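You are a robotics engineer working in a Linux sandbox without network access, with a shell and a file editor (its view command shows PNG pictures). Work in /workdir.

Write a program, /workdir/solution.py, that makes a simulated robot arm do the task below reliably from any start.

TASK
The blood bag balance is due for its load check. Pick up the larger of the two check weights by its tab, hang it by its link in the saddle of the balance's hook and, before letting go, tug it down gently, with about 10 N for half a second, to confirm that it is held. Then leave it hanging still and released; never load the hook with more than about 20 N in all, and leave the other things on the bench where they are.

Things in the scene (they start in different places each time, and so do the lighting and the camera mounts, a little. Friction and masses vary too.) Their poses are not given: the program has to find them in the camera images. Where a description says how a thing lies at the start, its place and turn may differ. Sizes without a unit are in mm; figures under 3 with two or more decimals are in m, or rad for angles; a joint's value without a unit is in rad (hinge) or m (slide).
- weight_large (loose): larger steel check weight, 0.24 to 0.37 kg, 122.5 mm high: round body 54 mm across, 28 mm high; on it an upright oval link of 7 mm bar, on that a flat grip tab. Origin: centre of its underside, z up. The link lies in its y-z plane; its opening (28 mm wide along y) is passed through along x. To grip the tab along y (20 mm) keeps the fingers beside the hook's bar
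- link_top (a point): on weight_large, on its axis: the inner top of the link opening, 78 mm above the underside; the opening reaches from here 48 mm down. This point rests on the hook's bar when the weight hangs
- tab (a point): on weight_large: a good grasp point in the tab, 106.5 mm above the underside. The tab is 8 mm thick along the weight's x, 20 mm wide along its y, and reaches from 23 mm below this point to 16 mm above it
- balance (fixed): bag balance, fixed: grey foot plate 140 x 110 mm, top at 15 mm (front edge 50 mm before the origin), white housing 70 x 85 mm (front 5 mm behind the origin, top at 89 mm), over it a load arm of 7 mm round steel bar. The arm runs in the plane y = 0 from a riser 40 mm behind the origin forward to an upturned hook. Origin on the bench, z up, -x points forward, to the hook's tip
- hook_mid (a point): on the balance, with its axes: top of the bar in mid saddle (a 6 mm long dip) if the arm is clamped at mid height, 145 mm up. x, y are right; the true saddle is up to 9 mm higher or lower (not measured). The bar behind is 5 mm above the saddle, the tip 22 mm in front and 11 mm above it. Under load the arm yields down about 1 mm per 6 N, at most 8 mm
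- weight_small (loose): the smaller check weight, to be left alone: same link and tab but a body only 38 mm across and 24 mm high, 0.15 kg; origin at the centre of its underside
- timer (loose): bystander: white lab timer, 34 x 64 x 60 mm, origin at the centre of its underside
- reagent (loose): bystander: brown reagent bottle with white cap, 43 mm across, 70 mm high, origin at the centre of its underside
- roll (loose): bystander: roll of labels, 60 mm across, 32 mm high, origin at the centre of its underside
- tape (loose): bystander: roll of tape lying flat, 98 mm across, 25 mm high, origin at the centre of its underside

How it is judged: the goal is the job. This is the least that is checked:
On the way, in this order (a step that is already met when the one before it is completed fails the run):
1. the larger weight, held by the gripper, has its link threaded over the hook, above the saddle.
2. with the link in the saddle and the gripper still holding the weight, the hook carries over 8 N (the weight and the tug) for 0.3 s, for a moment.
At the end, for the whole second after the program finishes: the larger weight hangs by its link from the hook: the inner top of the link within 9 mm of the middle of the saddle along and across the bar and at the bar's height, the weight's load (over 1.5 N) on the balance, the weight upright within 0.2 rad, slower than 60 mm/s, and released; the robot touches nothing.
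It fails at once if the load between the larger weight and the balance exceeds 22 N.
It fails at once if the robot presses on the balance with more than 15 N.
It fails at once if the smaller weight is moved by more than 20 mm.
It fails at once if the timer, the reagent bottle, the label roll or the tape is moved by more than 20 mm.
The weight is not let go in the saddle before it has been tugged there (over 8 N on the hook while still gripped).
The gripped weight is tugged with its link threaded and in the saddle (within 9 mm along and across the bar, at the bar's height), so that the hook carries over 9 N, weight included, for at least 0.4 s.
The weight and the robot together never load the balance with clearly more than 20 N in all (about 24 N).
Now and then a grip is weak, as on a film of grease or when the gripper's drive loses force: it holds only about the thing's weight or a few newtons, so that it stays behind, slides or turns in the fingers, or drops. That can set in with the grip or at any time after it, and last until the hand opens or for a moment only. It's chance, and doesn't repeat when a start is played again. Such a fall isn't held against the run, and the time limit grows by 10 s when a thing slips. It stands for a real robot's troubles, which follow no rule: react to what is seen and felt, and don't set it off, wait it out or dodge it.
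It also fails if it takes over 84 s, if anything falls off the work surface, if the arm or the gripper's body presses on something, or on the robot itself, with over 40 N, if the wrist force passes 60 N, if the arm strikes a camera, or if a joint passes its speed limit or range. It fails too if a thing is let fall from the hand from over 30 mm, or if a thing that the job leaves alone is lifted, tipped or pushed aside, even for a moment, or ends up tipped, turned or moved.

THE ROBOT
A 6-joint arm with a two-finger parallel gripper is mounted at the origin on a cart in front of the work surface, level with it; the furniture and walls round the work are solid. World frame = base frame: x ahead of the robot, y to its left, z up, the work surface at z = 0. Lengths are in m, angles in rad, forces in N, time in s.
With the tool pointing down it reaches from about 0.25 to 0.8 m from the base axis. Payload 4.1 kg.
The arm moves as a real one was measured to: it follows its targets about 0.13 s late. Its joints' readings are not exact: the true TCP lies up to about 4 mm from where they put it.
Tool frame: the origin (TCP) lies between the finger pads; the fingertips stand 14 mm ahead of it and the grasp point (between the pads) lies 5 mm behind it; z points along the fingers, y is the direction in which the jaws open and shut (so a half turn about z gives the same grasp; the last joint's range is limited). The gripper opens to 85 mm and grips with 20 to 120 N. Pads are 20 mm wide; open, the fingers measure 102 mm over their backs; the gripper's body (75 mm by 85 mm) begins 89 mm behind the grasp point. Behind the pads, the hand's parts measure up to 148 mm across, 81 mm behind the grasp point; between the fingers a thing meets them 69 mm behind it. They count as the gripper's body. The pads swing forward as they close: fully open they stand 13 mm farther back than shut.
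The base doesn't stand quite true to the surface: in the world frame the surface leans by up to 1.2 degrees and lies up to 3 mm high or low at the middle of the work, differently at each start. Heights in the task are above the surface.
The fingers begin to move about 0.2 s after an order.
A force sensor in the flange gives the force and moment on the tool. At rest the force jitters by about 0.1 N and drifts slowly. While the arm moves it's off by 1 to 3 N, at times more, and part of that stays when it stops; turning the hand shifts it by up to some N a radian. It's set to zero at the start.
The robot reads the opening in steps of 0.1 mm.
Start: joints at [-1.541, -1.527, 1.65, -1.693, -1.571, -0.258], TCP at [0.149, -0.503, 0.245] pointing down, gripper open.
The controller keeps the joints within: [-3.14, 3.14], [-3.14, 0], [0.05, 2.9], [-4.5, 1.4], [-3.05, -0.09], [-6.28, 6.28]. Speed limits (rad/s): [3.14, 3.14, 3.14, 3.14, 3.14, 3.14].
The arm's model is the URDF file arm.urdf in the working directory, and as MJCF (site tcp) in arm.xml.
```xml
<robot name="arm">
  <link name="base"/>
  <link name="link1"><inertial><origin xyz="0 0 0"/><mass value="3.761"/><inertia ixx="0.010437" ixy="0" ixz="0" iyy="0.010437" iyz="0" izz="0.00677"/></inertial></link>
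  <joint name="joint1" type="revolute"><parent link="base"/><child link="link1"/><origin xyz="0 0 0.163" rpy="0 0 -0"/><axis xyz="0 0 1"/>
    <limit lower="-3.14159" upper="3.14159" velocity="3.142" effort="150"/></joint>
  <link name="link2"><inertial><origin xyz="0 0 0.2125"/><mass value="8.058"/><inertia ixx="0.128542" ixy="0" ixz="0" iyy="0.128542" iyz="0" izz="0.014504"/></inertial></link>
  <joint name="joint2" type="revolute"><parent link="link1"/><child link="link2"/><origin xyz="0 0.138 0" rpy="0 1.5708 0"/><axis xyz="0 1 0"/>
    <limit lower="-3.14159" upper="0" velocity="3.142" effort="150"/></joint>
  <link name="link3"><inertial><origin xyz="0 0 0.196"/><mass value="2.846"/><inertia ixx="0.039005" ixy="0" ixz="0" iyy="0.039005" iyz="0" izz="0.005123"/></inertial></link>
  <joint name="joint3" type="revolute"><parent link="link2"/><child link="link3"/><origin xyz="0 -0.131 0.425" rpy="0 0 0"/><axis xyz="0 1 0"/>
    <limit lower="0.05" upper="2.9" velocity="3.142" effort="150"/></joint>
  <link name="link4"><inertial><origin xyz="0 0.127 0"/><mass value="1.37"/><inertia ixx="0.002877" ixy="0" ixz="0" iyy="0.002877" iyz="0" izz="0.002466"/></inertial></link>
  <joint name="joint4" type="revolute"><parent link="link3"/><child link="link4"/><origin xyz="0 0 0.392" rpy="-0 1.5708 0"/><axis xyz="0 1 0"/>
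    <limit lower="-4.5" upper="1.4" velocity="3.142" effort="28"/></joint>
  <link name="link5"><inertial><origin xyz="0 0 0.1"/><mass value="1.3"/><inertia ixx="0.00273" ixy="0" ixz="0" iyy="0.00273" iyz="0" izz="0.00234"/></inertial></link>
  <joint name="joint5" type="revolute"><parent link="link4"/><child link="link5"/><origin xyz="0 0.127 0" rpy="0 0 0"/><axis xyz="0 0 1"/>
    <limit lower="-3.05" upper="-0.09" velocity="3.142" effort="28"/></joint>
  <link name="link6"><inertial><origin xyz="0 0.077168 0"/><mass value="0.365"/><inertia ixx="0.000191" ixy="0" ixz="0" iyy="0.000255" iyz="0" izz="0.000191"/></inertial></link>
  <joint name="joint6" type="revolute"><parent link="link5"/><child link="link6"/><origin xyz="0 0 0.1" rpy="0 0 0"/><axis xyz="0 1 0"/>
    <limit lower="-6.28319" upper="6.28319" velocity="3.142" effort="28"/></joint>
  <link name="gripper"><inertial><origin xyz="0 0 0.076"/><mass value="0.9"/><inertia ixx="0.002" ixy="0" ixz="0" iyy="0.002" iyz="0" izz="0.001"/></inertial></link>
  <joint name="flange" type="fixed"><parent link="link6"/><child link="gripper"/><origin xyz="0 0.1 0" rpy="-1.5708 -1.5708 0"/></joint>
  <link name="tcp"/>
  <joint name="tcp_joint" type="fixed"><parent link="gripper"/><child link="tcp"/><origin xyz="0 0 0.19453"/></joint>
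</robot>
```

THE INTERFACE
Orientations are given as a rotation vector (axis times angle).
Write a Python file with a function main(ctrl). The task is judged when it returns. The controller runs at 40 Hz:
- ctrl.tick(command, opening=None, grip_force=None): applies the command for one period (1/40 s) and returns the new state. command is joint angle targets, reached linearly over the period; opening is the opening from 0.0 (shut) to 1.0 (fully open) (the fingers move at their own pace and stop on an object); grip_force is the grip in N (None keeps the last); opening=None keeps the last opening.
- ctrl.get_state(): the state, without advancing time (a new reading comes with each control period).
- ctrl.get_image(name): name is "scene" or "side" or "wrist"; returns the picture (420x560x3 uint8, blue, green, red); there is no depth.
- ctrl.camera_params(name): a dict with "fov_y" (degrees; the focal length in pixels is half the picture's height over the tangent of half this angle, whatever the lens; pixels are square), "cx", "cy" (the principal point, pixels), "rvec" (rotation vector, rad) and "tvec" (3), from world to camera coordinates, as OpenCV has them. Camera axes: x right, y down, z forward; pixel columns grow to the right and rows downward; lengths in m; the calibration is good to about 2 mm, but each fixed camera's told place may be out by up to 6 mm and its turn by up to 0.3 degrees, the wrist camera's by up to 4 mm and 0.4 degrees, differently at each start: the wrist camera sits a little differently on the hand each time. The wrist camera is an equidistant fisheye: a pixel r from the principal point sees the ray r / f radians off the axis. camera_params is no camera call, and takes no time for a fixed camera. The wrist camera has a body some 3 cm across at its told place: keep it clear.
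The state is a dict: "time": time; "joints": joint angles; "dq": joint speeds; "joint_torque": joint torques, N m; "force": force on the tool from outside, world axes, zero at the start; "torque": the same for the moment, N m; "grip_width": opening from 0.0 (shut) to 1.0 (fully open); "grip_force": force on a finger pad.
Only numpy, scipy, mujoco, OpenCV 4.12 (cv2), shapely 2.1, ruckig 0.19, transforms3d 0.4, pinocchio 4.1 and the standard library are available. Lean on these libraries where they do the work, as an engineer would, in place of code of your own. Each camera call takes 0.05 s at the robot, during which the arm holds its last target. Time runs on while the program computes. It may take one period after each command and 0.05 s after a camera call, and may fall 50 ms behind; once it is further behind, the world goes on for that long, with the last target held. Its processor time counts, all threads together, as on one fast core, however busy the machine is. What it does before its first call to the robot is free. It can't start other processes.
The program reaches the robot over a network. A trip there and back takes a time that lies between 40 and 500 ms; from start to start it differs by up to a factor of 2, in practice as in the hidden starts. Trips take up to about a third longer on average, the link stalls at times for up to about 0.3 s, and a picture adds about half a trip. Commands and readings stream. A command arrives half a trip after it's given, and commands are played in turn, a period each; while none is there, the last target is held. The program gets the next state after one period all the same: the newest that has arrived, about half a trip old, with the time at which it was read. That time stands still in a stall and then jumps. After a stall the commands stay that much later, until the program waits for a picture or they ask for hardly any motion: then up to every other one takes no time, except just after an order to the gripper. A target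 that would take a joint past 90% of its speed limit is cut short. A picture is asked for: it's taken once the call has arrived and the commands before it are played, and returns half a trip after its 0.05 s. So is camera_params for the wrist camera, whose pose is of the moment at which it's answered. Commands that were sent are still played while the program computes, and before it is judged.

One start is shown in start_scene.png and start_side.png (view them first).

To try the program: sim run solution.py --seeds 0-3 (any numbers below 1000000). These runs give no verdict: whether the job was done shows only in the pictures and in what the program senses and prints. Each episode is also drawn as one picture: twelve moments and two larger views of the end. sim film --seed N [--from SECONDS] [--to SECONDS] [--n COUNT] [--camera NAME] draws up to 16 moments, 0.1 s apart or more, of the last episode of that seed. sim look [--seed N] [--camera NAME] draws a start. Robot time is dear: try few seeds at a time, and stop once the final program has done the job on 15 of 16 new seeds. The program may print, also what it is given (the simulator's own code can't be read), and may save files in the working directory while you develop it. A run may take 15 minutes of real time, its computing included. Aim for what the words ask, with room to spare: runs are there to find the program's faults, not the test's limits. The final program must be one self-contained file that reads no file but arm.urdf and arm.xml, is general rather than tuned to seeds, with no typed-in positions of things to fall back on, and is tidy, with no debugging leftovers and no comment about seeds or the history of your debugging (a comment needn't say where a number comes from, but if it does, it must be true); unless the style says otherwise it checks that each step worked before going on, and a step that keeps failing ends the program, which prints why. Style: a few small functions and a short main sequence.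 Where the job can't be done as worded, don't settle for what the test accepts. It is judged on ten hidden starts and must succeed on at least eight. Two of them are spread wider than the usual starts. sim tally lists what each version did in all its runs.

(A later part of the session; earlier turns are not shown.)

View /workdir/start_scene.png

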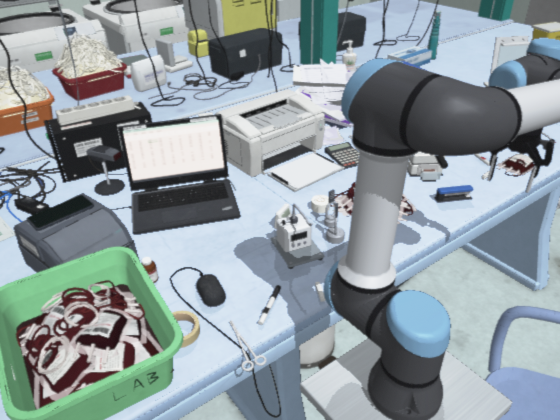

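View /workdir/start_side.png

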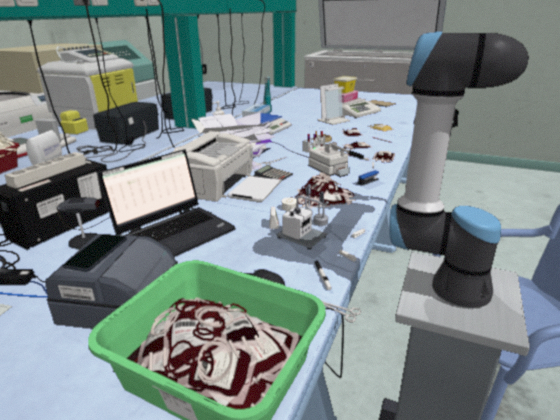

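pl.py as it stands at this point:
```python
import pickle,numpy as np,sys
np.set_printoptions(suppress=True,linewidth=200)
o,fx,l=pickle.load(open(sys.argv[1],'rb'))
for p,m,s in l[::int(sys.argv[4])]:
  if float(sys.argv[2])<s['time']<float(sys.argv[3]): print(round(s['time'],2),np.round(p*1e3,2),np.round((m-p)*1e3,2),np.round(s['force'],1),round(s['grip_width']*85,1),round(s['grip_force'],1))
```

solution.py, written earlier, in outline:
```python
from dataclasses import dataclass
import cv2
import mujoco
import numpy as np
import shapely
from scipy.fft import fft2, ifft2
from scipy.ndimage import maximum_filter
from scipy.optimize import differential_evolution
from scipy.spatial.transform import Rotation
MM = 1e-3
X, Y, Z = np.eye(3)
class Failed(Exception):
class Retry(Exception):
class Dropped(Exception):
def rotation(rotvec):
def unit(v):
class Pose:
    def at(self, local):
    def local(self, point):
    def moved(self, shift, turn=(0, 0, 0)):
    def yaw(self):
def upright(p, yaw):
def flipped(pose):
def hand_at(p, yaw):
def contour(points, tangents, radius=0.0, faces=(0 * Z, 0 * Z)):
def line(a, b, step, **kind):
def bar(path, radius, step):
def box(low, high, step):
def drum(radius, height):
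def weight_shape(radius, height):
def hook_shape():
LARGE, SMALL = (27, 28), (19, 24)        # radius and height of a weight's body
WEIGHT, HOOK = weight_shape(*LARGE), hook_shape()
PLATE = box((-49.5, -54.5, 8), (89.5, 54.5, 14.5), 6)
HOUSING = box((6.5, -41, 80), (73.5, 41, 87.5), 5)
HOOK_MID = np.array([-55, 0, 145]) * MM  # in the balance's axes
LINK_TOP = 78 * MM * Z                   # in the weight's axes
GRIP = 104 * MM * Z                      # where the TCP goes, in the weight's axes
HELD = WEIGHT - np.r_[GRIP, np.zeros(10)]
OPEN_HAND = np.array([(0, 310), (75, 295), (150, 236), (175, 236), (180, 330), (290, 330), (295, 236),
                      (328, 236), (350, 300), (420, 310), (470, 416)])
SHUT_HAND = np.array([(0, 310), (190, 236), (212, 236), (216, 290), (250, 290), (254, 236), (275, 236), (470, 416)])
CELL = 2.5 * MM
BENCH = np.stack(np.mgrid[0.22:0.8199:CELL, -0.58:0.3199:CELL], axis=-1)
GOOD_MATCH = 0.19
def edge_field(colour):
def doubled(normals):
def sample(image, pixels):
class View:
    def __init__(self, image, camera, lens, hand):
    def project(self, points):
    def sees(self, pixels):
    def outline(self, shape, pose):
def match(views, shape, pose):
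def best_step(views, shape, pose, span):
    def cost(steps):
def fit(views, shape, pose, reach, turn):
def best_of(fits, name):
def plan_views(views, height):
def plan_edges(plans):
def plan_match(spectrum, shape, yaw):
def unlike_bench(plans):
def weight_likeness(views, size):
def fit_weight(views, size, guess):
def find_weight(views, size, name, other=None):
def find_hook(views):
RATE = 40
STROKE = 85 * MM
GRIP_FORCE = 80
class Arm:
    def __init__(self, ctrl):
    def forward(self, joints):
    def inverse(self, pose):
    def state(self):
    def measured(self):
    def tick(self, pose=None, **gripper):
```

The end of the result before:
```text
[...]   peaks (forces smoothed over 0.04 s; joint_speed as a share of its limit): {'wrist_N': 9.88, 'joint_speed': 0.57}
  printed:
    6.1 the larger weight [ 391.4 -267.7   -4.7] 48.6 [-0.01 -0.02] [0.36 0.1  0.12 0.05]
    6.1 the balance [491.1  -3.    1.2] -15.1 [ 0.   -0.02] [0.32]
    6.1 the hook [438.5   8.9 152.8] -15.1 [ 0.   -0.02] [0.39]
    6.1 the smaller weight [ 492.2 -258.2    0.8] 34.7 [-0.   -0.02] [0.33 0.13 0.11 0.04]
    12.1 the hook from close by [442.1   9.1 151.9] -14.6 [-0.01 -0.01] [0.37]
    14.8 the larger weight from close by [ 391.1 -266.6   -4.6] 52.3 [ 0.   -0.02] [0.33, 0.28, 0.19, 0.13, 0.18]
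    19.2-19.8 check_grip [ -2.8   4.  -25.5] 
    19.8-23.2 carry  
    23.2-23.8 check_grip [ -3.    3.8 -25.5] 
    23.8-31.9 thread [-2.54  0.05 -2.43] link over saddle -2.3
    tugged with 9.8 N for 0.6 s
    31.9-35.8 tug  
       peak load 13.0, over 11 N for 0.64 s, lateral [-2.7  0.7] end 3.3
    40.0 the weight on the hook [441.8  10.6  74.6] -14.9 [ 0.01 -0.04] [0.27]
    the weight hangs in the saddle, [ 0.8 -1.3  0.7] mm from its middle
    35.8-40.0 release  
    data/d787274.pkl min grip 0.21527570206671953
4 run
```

```bash
cd /workdir; python pl.py data/d787305.pkl 17.6 19 1 | tail -8;  python pl.py data/d787344.pkl 87 100 8 | cut -c1-7,22-200; cat > tw.py <<'E'
import pickle,sys
from solution import *
np.set_printoptions(suppress=True,linewidth=200)
def draw(v,im,items,s=4):
    im=cv2.resize(im,None,fx=s,fy=s,interpolation=cv2.INTER_CUBIC)
    for sh,po in items:
        for u in v.outline(sh,po)[1]: cv2.circle(im,tuple(np.round((u+.5)*s-.5).astype(int)),1,(0,0,255),-1)
    return im
rows=[]
for f in ('787250','787344','787305'):
    o,lens,l=pickle.load(open(f'data/d{f}.pkl','rb'));V=[View(im,Pose(p,R),lens,h) for im,p,R,h in o];w=find_weight(V[:4],LARGE,'');r=[]
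    idx=[i for i in range(6,len(o)-1) if len(o[i][3])==len(OPEN_HAND) and len(o[i+1][3])==len(OPEN_HAND)][:2]
    for i in (idx*2)[:2]:
        p=best_of(fit_weight(V[i:i+2],LARGE,upright(w.p,w.yaw)),'');print(f,p.p,w.p)
        for z in range(-12,13,3):
            q,s=fit(V[i:i+2],WEIGHT,upright([*p.p[:2],w.p[2]+z*MM],p.yaw),(5,5,1),(.025,.025,.1));print(z,round(s,2),end=' | ')
        print()
        for k in (i,i+1):
            c=(V[k].project(p.at(.07*Z))*4).astype(int);r.append(draw(V[k],o[k][0],[(WEIGHT,p)])[c[1]-180:c[1]+180,c[0]-220:c[0]+220])
    rows.append(np.hstack(r))
cv2.imwrite('m.png',np.vstack(rows))
E
python tw.py
```

View /workdir/m.png

```bash
cd /workdir; ls -t pics | grep _14; cp pics/$(ls -t pics | grep _14 | head -1) m2.png
```

View /workdir/m2.png

```text
17.79 [ 436.54 -128.48  102.57] [ 0.21 -0.13 35.44] [ 0.   1.5 -0.4] 50.0 0.0
17.82 [ 436.54 -128.48  102.57] [ 0.18 -0.12 31.01] [-0.5  1.3 -0.1] 50.0 0.0
17.84 [ 436.54 -128.48  102.57] [ 0.14 -0.09 26.75] [-0.1  0.3 -0.5] 50.0 0.0
17.88 [ 436.54 -128.48  102.57] [ 0.09 -0.06 21.44] [-0.4  0.6  0.2] 50.0 0.0
17.9 [ 436.54 -128.48  102.57] [ 0.05 -0.03 17.78] [-0.8  1.6 -0.3] 50.0 0.0
17.92 [ 436.54 -128.48  102.57] [ 0.02 -0.02 15.53] [-0.5  0.8  0.2] 50.0 0.0
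17.94 [ 436.54 -128.48  102.57] [ 0.   -0.01 12.46] [-1.   0.9  5.4] 50.0 2.7
17.94 [ 436.54 -128.48  102.57] [ 0.   -0.01 12.46] [-1.   0.9  5.4] 50.0 2.7
87.03 [170.68] [-0.15  0.01  0.9 ] [ 1.  -2.5 -2.3] 16.8 52.6
87.24 [169.83] [-0.15  0.01  0.83] [ 1.3 -2.4 -2.1] 16.8 52.6
87.44 [169.06] [-0.12  0.01  0.81] [ 1.2 -2.5 -0.7] 16.8 52.7
87.65 [168.82] [-0.03  0.    0.41] [ 0.8 -2.4  2. ] 16.8 53.0
87.97 [168.82] [0.04 0.   0.2 ] [ 0.7 -2.6  2.9] 16.8 53.1
88.16 [168.68] [ 0.05 -0.    0.33] [ 0.9 -2.6  3. ] 16.8 53.1
88.37 [167.54] [ 0.07 -0.01  1.33] [ 0.9 -2.7  3.6] 16.8 53.1
88.57 [167.54] [ 0.23 -0.03  0.59] [ 1.3 -2.3  5.9] 16.8 53.5
88.88 [167.54] [ 0.25 -0.03  0.53] [ 1.1 -2.3  5.7] 16.8 53.6
89.06 [166.45] [ 0.25 -0.03  1.63] [ 1.5 -2.7  5.9] 16.8 53.6
89.27 [166.44] [ 0.35 -0.04  0.99] [ 1.3 -2.6  7.2] 16.8 54.1
89.6 [566.44] [ 0.39 -0.04  0.73] [ 1.5 -2.7  7.2] 16.8 54.3
89.8 [565.97] [ 0.39 -0.05  1.19] [ 1.4 -2.9  7.4] 16.8 54.3
89.9 [565.5 ] [ 0.39 -0.05  1.64] [ 1.2 -2.6  7.4] 16.8 54.3
90.19 [165.5 ] [ 0.42 -0.05  0.8 ] [ 1.3 -2.8  7.4] 16.8 55.4
90.51 [165.48] [ 0.42 -0.05  0.77] [ 1.6 -2.7  7. ] 17.0 53.3
90.68 [164.56] [ 0.41 -0.05  1.65] [ 1.5 -2.7  7.1] 17.0 52.9
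90.91 [164.56] [ 0.39 -0.06  0.82] [ 1.3 -3.   7.2] 17.0 52.9
91.22 [164.56] [ 0.4  -0.05  0.71] [ 1.7 -2.9  7.3] 17.0 52.9
91.42 [163.69] [ 0.4  -0.05  1.58] [ 1.5 -3.2  7.2] 17.0 52.9
91.62 [163.59] [ 0.41 -0.05  1.15] [ 2.1 -2.7  7.6] 17.1 52.9
91.95 [163.59] [ 0.4  -0.05  0.72] [ 1.7 -2.9  7.3] 17.1 52.9
92.15 [163.33] [ 0.4  -0.06  0.97] [ 1.4 -2.7  7.4] 17.1 52.9
92.36 [162.66] [ 0.42 -0.05  1.39] [ 1.3 -2.7  8.1] 17.1 52.9
92.54 [162.66] [ 0.39 -0.05  0.75] [ 1.9 -2.9  7.7] 17.1 52.9
92.88 [162.66] [ 0.4  -0.05  0.71] [ 1.6 -2.7  7.9] 17.1 52.9
92.97 [161.76] [ 0.4  -0.05  1.61] [ 1.8 -2.9  8.1] 17.1 52.9
93.28 [161.76] [ 0.41 -0.05  1.3 ] [ 2.  -2.7  7.7] 17.1 52.9
93.6 [561.76] [ 0.4  -0.06  0.72] [ 1.5 -2.9  7.3] 17.2 52.9
93.66 [161.07] [ 0.4  -0.05  1.41] [ 1.7 -3.2  7. ] 17.2 52.9
93.98 [160.81] [ 0.4  -0.06  1.66] [ 1.4 -2.9  7.3] 17.2 52.9
94.35 [160.81] [ 0.39 -0.05  0.73] [ 2.  -2.7  7.9] 17.2 52.9
94.55 [160.71] [ 0.4  -0.05  0.81] [ 2.  -2.9  7.6] 17.2 52.9
94.74 [159.89] [ 0.41 -0.05  1.57] [ 2.  -2.6  7.5] 17.2 52.9
94.96 [159.89] [ 0.39 -0.05  0.76] [ 1.8 -2.9  7. ] 17.2 52.9
95.27 [159.89] [ 0.4  -0.06  0.7 ] [ 1.7 -2.4  7. ] 17.2 52.9
95.47 [158.94] [ 0.4  -0.05  1.66] [ 1.7 -2.6  7.1] 17.2 52.9
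95.64 [158.92] [ 0.4  -0.05  1.08] [ 1.6 -2.9  7.2] 17.4 52.9
95.98 [158.92] [ 0.4  -0.06  0.71] [ 1.7 -2.7  7.2] 17.4 52.9
96.18 [158.44] [ 0.4  -0.06  1.19] [ 1.5 -2.8  7.2] 17.4 52.9
96.38 [157.95] [ 0.41 -0.05  1.28] [ 1.8 -3.2  7.3] 17.4 52.9
96.58 [157.95] [ 0.4  -0.05  0.73] [ 1.6 -2.7  7. ] 17.4 52.9
96.9 [557.94] [ 0.4  -0.05  0.72] [ 1.5 -3.   7. ] 17.4 52.9
97.08 [156.97] [ 0.4  -0.06  1.65] [ 1.4 -3.   7.2] 17.4 52.9
97.29 [156.97] [ 0.39 -0.06  0.8 ] [ 1.8 -2.7  6.8] 17.5 52.9
97.61 [156.97] [ 0.4  -0.06  0.69] [ 1.6 -2.6  7.2] 17.5 52.9
97.8 [556.1 ] [ 0.4  -0.05  1.57] [ 1.4 -2.4  7.4] 17.5 52.9
98.0 [555.99] [ 0.42 -0.04  1.11] [ 1.8 -2.   8.8] 16.1 84.9
98.33 [155.99] [0.49 0.04 0.89] [ 1.2 -1.6  9.3] 16.1 85.3
98.52 [156.41] [0.49 0.04 0.47] [ 1.4 -1.8  9.3] 16.1 85.3
98.72 [157.52] [ 0.43  0.04 -0.4 ] [ 1.8 -1.7  8. ] 16.1 85.1
98.92 [157.52] [ 0.36 -0.01  0.39] [ 2.2 -2.2  4.1] 16.1 84.7
99.23 [157.52] [ 0.32 -0.02  0.42] [ 2.7 -2.7  4.1] 16.1 84.7
99.43 [158.53] [ 0.32 -0.03 -0.59] [ 2.7 -2.3  3.8] 16.1 84.7
99.63 [158.53] [ 0.16 -0.04 -0.  ] [ 2.  -2.5  1.1] 16.1 84.4
99.97 [158.53] [ 0.09 -0.03  0.08] [ 2.1 -2.6  1.1] 16.1 84.4
787250 [ 0.37221577 -0.39090325 -0.01221631] [ 0.37416648 -0.39048477 -0.00440425]
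-12 0.27 | -9 0.29 | -6 0.29 | -3 0.29 | 0 0.28 | 3 0.29 | 6 0.3 | 9 0.29 | 12 0.27 | 
787250 [ 0.371211   -0.39379798 -0.00962952] [ 0.37416648 -0.39048477 -0.00440425]
-12 0.26 | -9 0.28 | -6 0.28 | -3 0.29 | 0 0.29 | 3 0.3 | 6 0.3 | 9 0.28 | 12 0.27 | 
787344 [ 0.5755698  -0.26819083  0.00436202] [ 0.5774691  -0.26577508  0.00328316]
-12 0.25 | -9 0.25 | -6 0.26 | -3 0.26 | 0 0.27 | 3 0.27 | 6 0.24 | 9 0.23 | 12 0.22 | 
787344 [ 0.57411781 -0.27054727 -0.00892567] [ 0.5774691  -0.26577508  0.00328316]
-12 0.25 | -9 0.25 | -6 0.26 | -3 0.25 | 0 0.27 | 3 0.26 | 6 0.24 | 9 0.23 | 12 0.21 | 
787305 [ 0.43747635 -0.12878703 -0.00142243] [ 0.43555935 -0.12820437  0.00304784]
-12 0.25 | -9 0.26 | -6 0.27 | -3 0.26 | 0 0.24 | 3 0.23 | 6 0.22 | 9 0.21 | 12 0.18 | 
787305 [ 0.43747635 -0.12878703 -0.00142243] [ 0.43555935 -0.12820437  0.00304784]
-12 0.25 | -9 0.26 | -6 0.27 | -3 0.26 | 0 0.24 | 3 0.23 | 6 0.22 | 9 0.21 | 12 0.18 |
```

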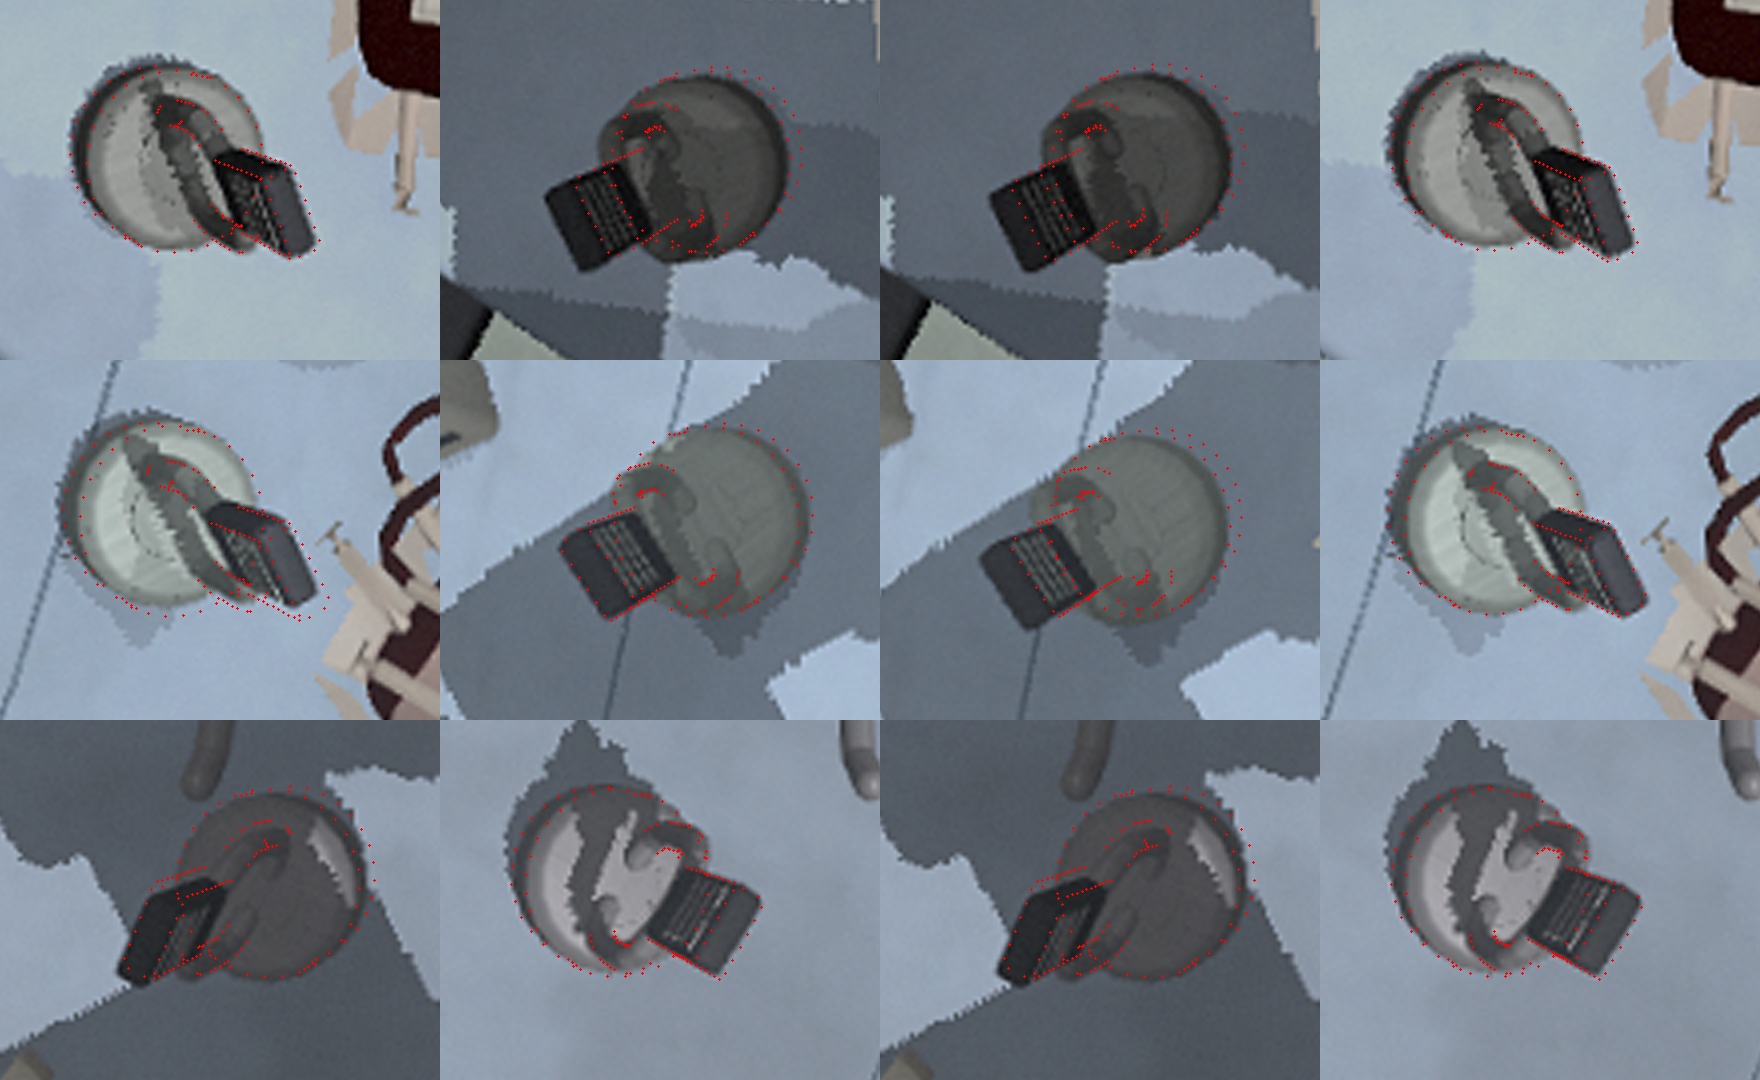

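```text
film_29_14.png
```

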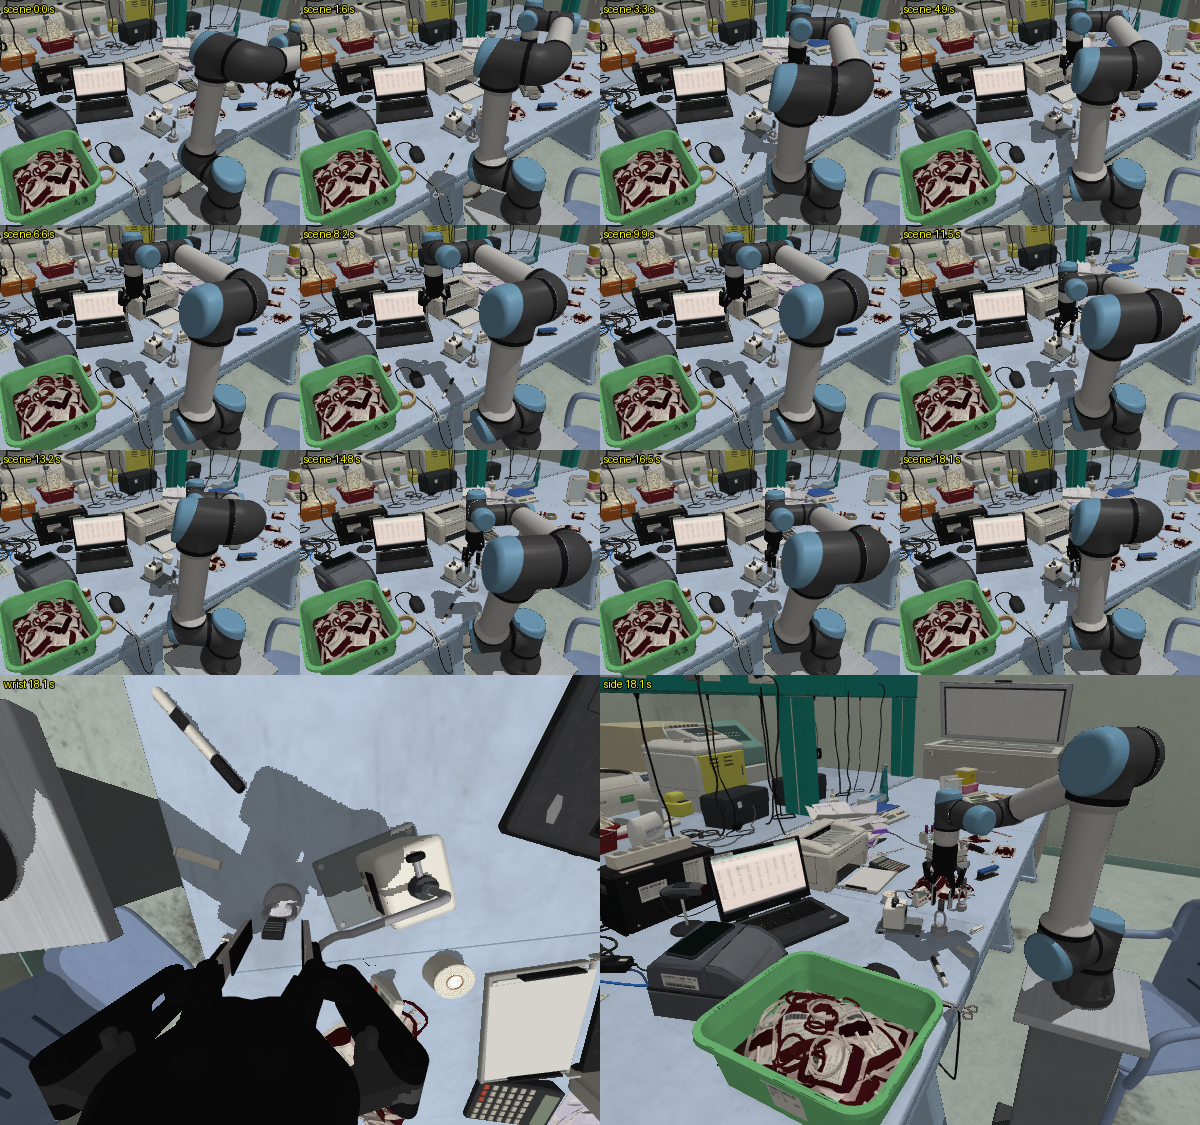

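```bash
cd /workdir; cat > ptail.py <<'E'

def main(ctrl):
    np.set_printoptions(suppress=True,linewidth=200)
    arm=Arm(ctrl); P=np.array([.52,-.2,.21]); ref=None
    arm.move(hand_at(P+[0,0,.1],0),speed=.5)
    for off,yaw in (((0,.12,0),0),((0,-.12,0),0),((.1,0,0),0),((-.1,0,0),0),((0,0,.1),0),((0,0,0),.5),((0,0,0),-.5)):
        arm.move(hand_at(P+off,yaw),speed=.5); arm.move(hand_at(P,0),speed=.5)
        for k in range(2):
            v=arm.look(); g=v.colour[20:230,:,0].copy()
            if ref is None and k: ref=g
            if ref is None: continue
            W=np.eye(2,3,dtype=np.float32); cv2.findTransformECC(ref,g,W,cv2.MOTION_EUCLIDEAN,(3,15,1e-5))
            print(off,yaw,k,'px',np.round(W@[280,110,1]-[280,110],2),'deg',round(np.degrees(W[1,0]),2),'read',np.round((arm.measured.p-P)*1e3,2))
E
cat solution.py ptail.py > p5.py; sim run p5.py --seeds 13
```

```text
seed 13: ran (21.0 s, 1.16 s of it while the program computed)
  peaks (forces smoothed over 0.04 s; joint_speed as a share of its limit): {'wrist_N': 1.66, 'joint_speed': 0.51}
  printed:
    (0, 0.12, 0) 0 1 px [ 0. -0.] deg 0.0 read [ 0. -0. -0.]
    (0, -0.12, 0) 0 0 px [-0.08 -0.01] deg 0.0 read [ 0. -0. -0.]
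    (0, -0.12, 0) 0 1 px [-0.04 -0.02] deg -0.0 read [-0.    0.   -0.01]
    (0.1, 0, 0) 0 0 px [-0.01  0.06] deg -0.0 read [0.   0.   0.01]
    (0.1, 0, 0) 0 1 px [0.01 0.01] deg -0.0 read [ 0.   -0.01  0.01]
    (-0.1, 0, 0) 0 0 px [-0.01 -0.06] deg -0.0 read [-0.01 -0.   -0.01]
    (-0.1, 0, 0) 0 1 px [-0.03 -0.03] deg -0.0 read [ 0. -0. -0.]
    (0, 0, 0.1) 0 0 px [-0.05 -0.02] deg -0.0 read [0. 0. 0.]
    (0, 0, 0.1) 0 1 px [-0.03 -0.01] deg -0.0 read [-0.  0. -0.]
    (0, 0, 0) 0.5 0 px [-0.02 -0.01] deg 0.03 read [-0.   -0.   -0.01]
    (0, 0, 0) 0.5 1 px [-0.04 -0.01] deg -0.0 read [-0.  0. -0.]
    (0, 0, 0) -0.5 0 px [-0.13 -0.05] deg -0.13 read [-0.   -0.01  0.01]
    (0, 0, 0) -0.5 1 px [-0.05 -0.03] deg -0.01 read [0. 0. 0.]
seed 13 drawn, picture: /workdir/pics/film_30_13.png
1 run
```

```bash
cd /workdir; cat > tc.py <<'E'
import pickle,glob,time,itertools
from solution import *
from scipy.optimize import least_squares
np.set_printoptions(suppress=True,linewidth=200)
sift=cv2.SIFT_create(600,contrastThreshold=.02);bf=cv2.BFMatcher(cv2.NORM_L2,crossCheck=True)
def rays(v,px,fs=1):
    d=(px-v.centre)/(v.focal*fs);r=np.linalg.norm(d,axis=1,keepdims=True);return np.c_[d/r*np.sin(r),np.cos(r)]
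for f in sorted(glob.glob('data/d7*.pkl')):
    o,lens,l=pickle.load(open(f,'rb'));V=[View(im,Pose(p,R),lens,h) for im,p,R,h in o[:8]];K=[];t0=time.process_time()
    for v,(im,*_) in zip(V,o):
        m=np.zeros(im.shape[:2],np.uint8);m[:230]=1;k,d=sift.detectAndCompute(im,m);K.append((np.array([x.pt for x in k]),d))
    prs=[]
    def res1(i,j,a,b,x):
        dR=rotation(x[:3]);ra=rays(V[i],a,1+x[3])@(V[i].camera.R@dR).T;rb=rays(V[j],b,1+x[3])@(V[j].camera.R@dR).T
        e=unit(V[i].camera.at(x[4:7])-V[j].camera.at(x[4:7]));return (unit(np.cross(e,ra))*rb).sum(1)*V[0].focal
    P=[(0,1),(1,2),(2,3),(1,3),(4,5),(6,7)]
    for i,j in P:
        ms=bf.match(K[i][1],K[j][1]);a=K[i][0][[m.queryIdx for m in ms]];b=K[j][0][[m.trainIdx for m in ms]]
        ok=(abs(res1(i,j,a,b,np.zeros(7)))<6)&(np.array([m.distance for m in ms])<250);prs.append((i,j,a[ok],b[ok]))
    print(f,[len(p[2]) for p in prs],'raw',np.round([np.median(res1(*p,np.zeros(7))) for p in prs],1),round(time.process_time()-t0,2))
    for n,use in ((3,prs[:4]),(3,prs),(4,prs)):
        s=least_squares(lambda x:np.concatenate([res1(*p,np.r_[x,np.zeros(7-n)]) for p in use]+[x/.02]),np.zeros(n),loss='cauchy',f_scale=.5);x=np.r_[s.x,np.zeros(7-n)]
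        print('   ',np.round(np.degrees(x[:3]),2),round(x[3],3),'med',np.round([np.median(res1(*p,x)) for p in prs],1),'mad',np.round([np.median(abs(res1(*p,x))) for p in prs],2))
E
python tc.py
```

```text
data/d787250.pkl [47, 73, 32, 28, 18, 28] raw [2.1 1.1 1.8 2.  2.8 3. ] 0.78
    [0.37 0.32 1.12] 0.0 med [ 0.1 -0.   0.1 -0.2  0.1  0.1] mad [0.44 0.44 0.46 0.34 0.63 0.36]
    [0.32 0.22 1.1 ] 0.0 med [ 0.2 -0.   0.1 -0.3  0.1  0.1] mad [0.46 0.44 0.44 0.41 0.61 0.34]
    [0.24 0.03 1.08] -0.005 med [ 0.1 -0.1  0.2 -0.2  0.2  0.1] mad [0.44 0.46 0.4  0.43 0.61 0.3 ]
data/d787274.pkl [50, 86, 32, 31, 26, 23] raw [1.3 0.7 1.2 1.1 0.8 1.1] 0.68
    [0.42 0.27 0.69] 0.0 med [ 0.2 -0.   0.  -0.1 -0.7  0.2] mad [0.5  0.41 0.49 0.47 0.81 0.87]
    [0.45 0.27 0.66] 0.0 med [ 0.3  0.   0.1 -0.1 -0.6  0.2] mad [0.53 0.42 0.49 0.42 0.73 0.79]
    [0.45 0.27 0.66] 0.0 med [ 0.3  0.   0.1 -0.1 -0.6  0.2] mad [0.53 0.42 0.49 0.42 0.73 0.79]
data/d787282.pkl [42, 97, 36, 28, 27, 33] raw [1.7 1.  1.7 1.7 1.8 2. ] 0.74
    [0.11 0.02 0.91] 0.0 med [ 0.2  0.   0.  -0.2 -0.1  0.1] mad [0.33 0.35 0.42 0.42 0.44 0.6 ]
    [ 0.08 -0.06  0.89] 0.0 med [ 0.2 -0.   0.  -0.3 -0.1  0.1] mad [0.33 0.36 0.43 0.43 0.43 0.55]
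    [ 0.06 -0.1   0.89] -0.003 med [ 0.1  0.   0.1 -0.2 -0.   0.1] mad [0.3  0.32 0.39 0.44 0.38 0.6 ]
data/d787305.pkl [30, 69, 35, 30, 33, 23] raw [1.3 0.6 1.1 1.  1.8 1.8] 0.72
    [-0.12  0.26  0.72] 0.0 med [ 0.2 -0.  -0.1 -0.1  0.3  0.6] mad [0.38 0.29 0.31 0.28 0.61 0.9 ]
    [-0.16  0.41  0.83] 0.0 med [ 0.1 -0.  -0.2 -0.1  0.1  0.5] mad [0.3  0.28 0.44 0.35 0.47 0.68]
    [-0.1   0.54  0.83] 0.004 med [ 0.1 -0.  -0.2 -0.1  0.1  0.5] mad [0.36 0.29 0.45 0.29 0.52 0.76]
data/d787314.pkl [50, 84, 40, 38, 33, 15] raw [1.  0.7 1.  0.9 1.2 0.3] 0.69
    [ 0.41 -0.06  0.49] 0.0 med [ 0.1  0.  -0.  -0.2  0.2 -0.3] mad [0.4  0.44 0.45 0.6  0.32 0.69]
    [ 0.39 -0.07  0.5 ] 0.0 med [ 0.1  0.  -0.1 -0.3  0.2 -0.3] mad [0.35 0.44 0.46 0.64 0.27 0.74]
    [ 0.38 -0.1   0.5 ] -0.002 med [ 0.1  0.  -0.1 -0.2  0.2 -0.3] mad [0.35 0.44 0.47 0.59 0.26 0.8 ]
data/d787325.pkl [47, 88, 43, 37, 24, 49] raw [1.7 0.8 1.4 1.  0.8 2.1] 0.7
    [0.11 0.3  0.88] 0.0 med [ 0.3 -0.  -0.  -0.3 -0.5  0.4] mad [0.47 0.37 0.3  0.49 0.71 0.7 ]
    [0.07 0.39 0.96] 0.0 med [ 0.2 -0.1 -0.1 -0.3 -0.6  0.3] mad [0.45 0.36 0.34 0.53 0.74 0.61]
    [0.06 0.34 0.95] -0.002 med [ 0.3 -0.1 -0.2 -0.2 -0.6  0.4] mad [0.43 0.34 0.32 0.46 0.76 0.59]
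data/d787326.pkl [59, 87, 41, 25, 24, 16] raw [1.2 0.6 1.3 0.8 1.4 1.7] 0.72
    [0.05 0.54 0.77] 0.0 med [ 0.2 -0.1  0.1 -0.1 -0.2 -0.2] mad [0.43 0.45 0.47 0.57 0.3  0.56]
    [0.05 0.46 0.71] 0.0 med [ 0.3 -0.1  0.2 -0.1 -0.2 -0. ] mad [0.45 0.43 0.4  0.57 0.26 0.45]
    [0.07 0.49 0.71] 0.003 med [ 0.3 -0.1  0.2 -0.2 -0.1 -0. ] mad [0.45 0.41 0.43 0.6  0.26 0.47]
data/d787329.pkl [46, 75, 35, 25, 22, 16] raw [1.6 0.8 1.5 1.2 2.4 1. ] 0.74
    [-0.02  0.26  0.86] 0.0 med [ 0.1  0.  -0.  -0.   0.6 -0.3] mad [0.32 0.31 0.48 0.42 0.74 0.49]
    [0.04 0.47 0.92] 0.0 med [ 0.1 -0.  -0.1  0.1  0.5 -0.2] mad [0.36 0.31 0.46 0.48 0.75 0.3 ]
    [-0.05  0.16  0.87] -0.008 med [ 0.1  0.  -0.1  0.   0.5 -0.1] mad [0.23 0.3  0.54 0.29 0.72 0.38]
data/d787344.pkl [58, 76, 46, 32, 7, 20] raw [1.4 0.6 1.1 1.2 2.6 2.6] 0.72
    [-0.21  0.05  0.69] 0.0 med [ 0.2 -0.  -0.1 -0.   0.6  0.7] mad [0.48 0.39 0.35 0.49 0.95 1.22]
    [-0.26  0.05  0.73] 0.0 med [ 0.1 -0.1 -0.1 -0.1  0.4  0.6] mad [0.42 0.39 0.43 0.49 0.95 1.01]
    [-0.27  0.02  0.73] -0.001 med [ 0.1 -0.1 -0.1 -0.1  0.4  0.6] mad [0.43 0.4  0.41 0.5  0.95 0.97]
data/d787356.pkl [47, 77, 36, 24, 25, 15] raw [1.  0.6 1.  0.8 0.9 0.8] 0.74
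    [0.09 0.15 0.59] 0.0 med [ 0.   0.1 -0.  -0.2 -0.3  0.2] mad [0.44 0.31 0.52 0.37 0.39 0.73]
    [0.08 0.08 0.54] 0.0 med [ 0.   0.1  0.  -0.2 -0.2  0.3] mad [0.46 0.29 0.48 0.38 0.33 0.76]
    [0.07 0.04 0.54] -0.002 med [-0.   0.1  0.  -0.2 -0.2  0.3] mad [0.42 0.3  0.47 0.35 0.31 0.74]
```

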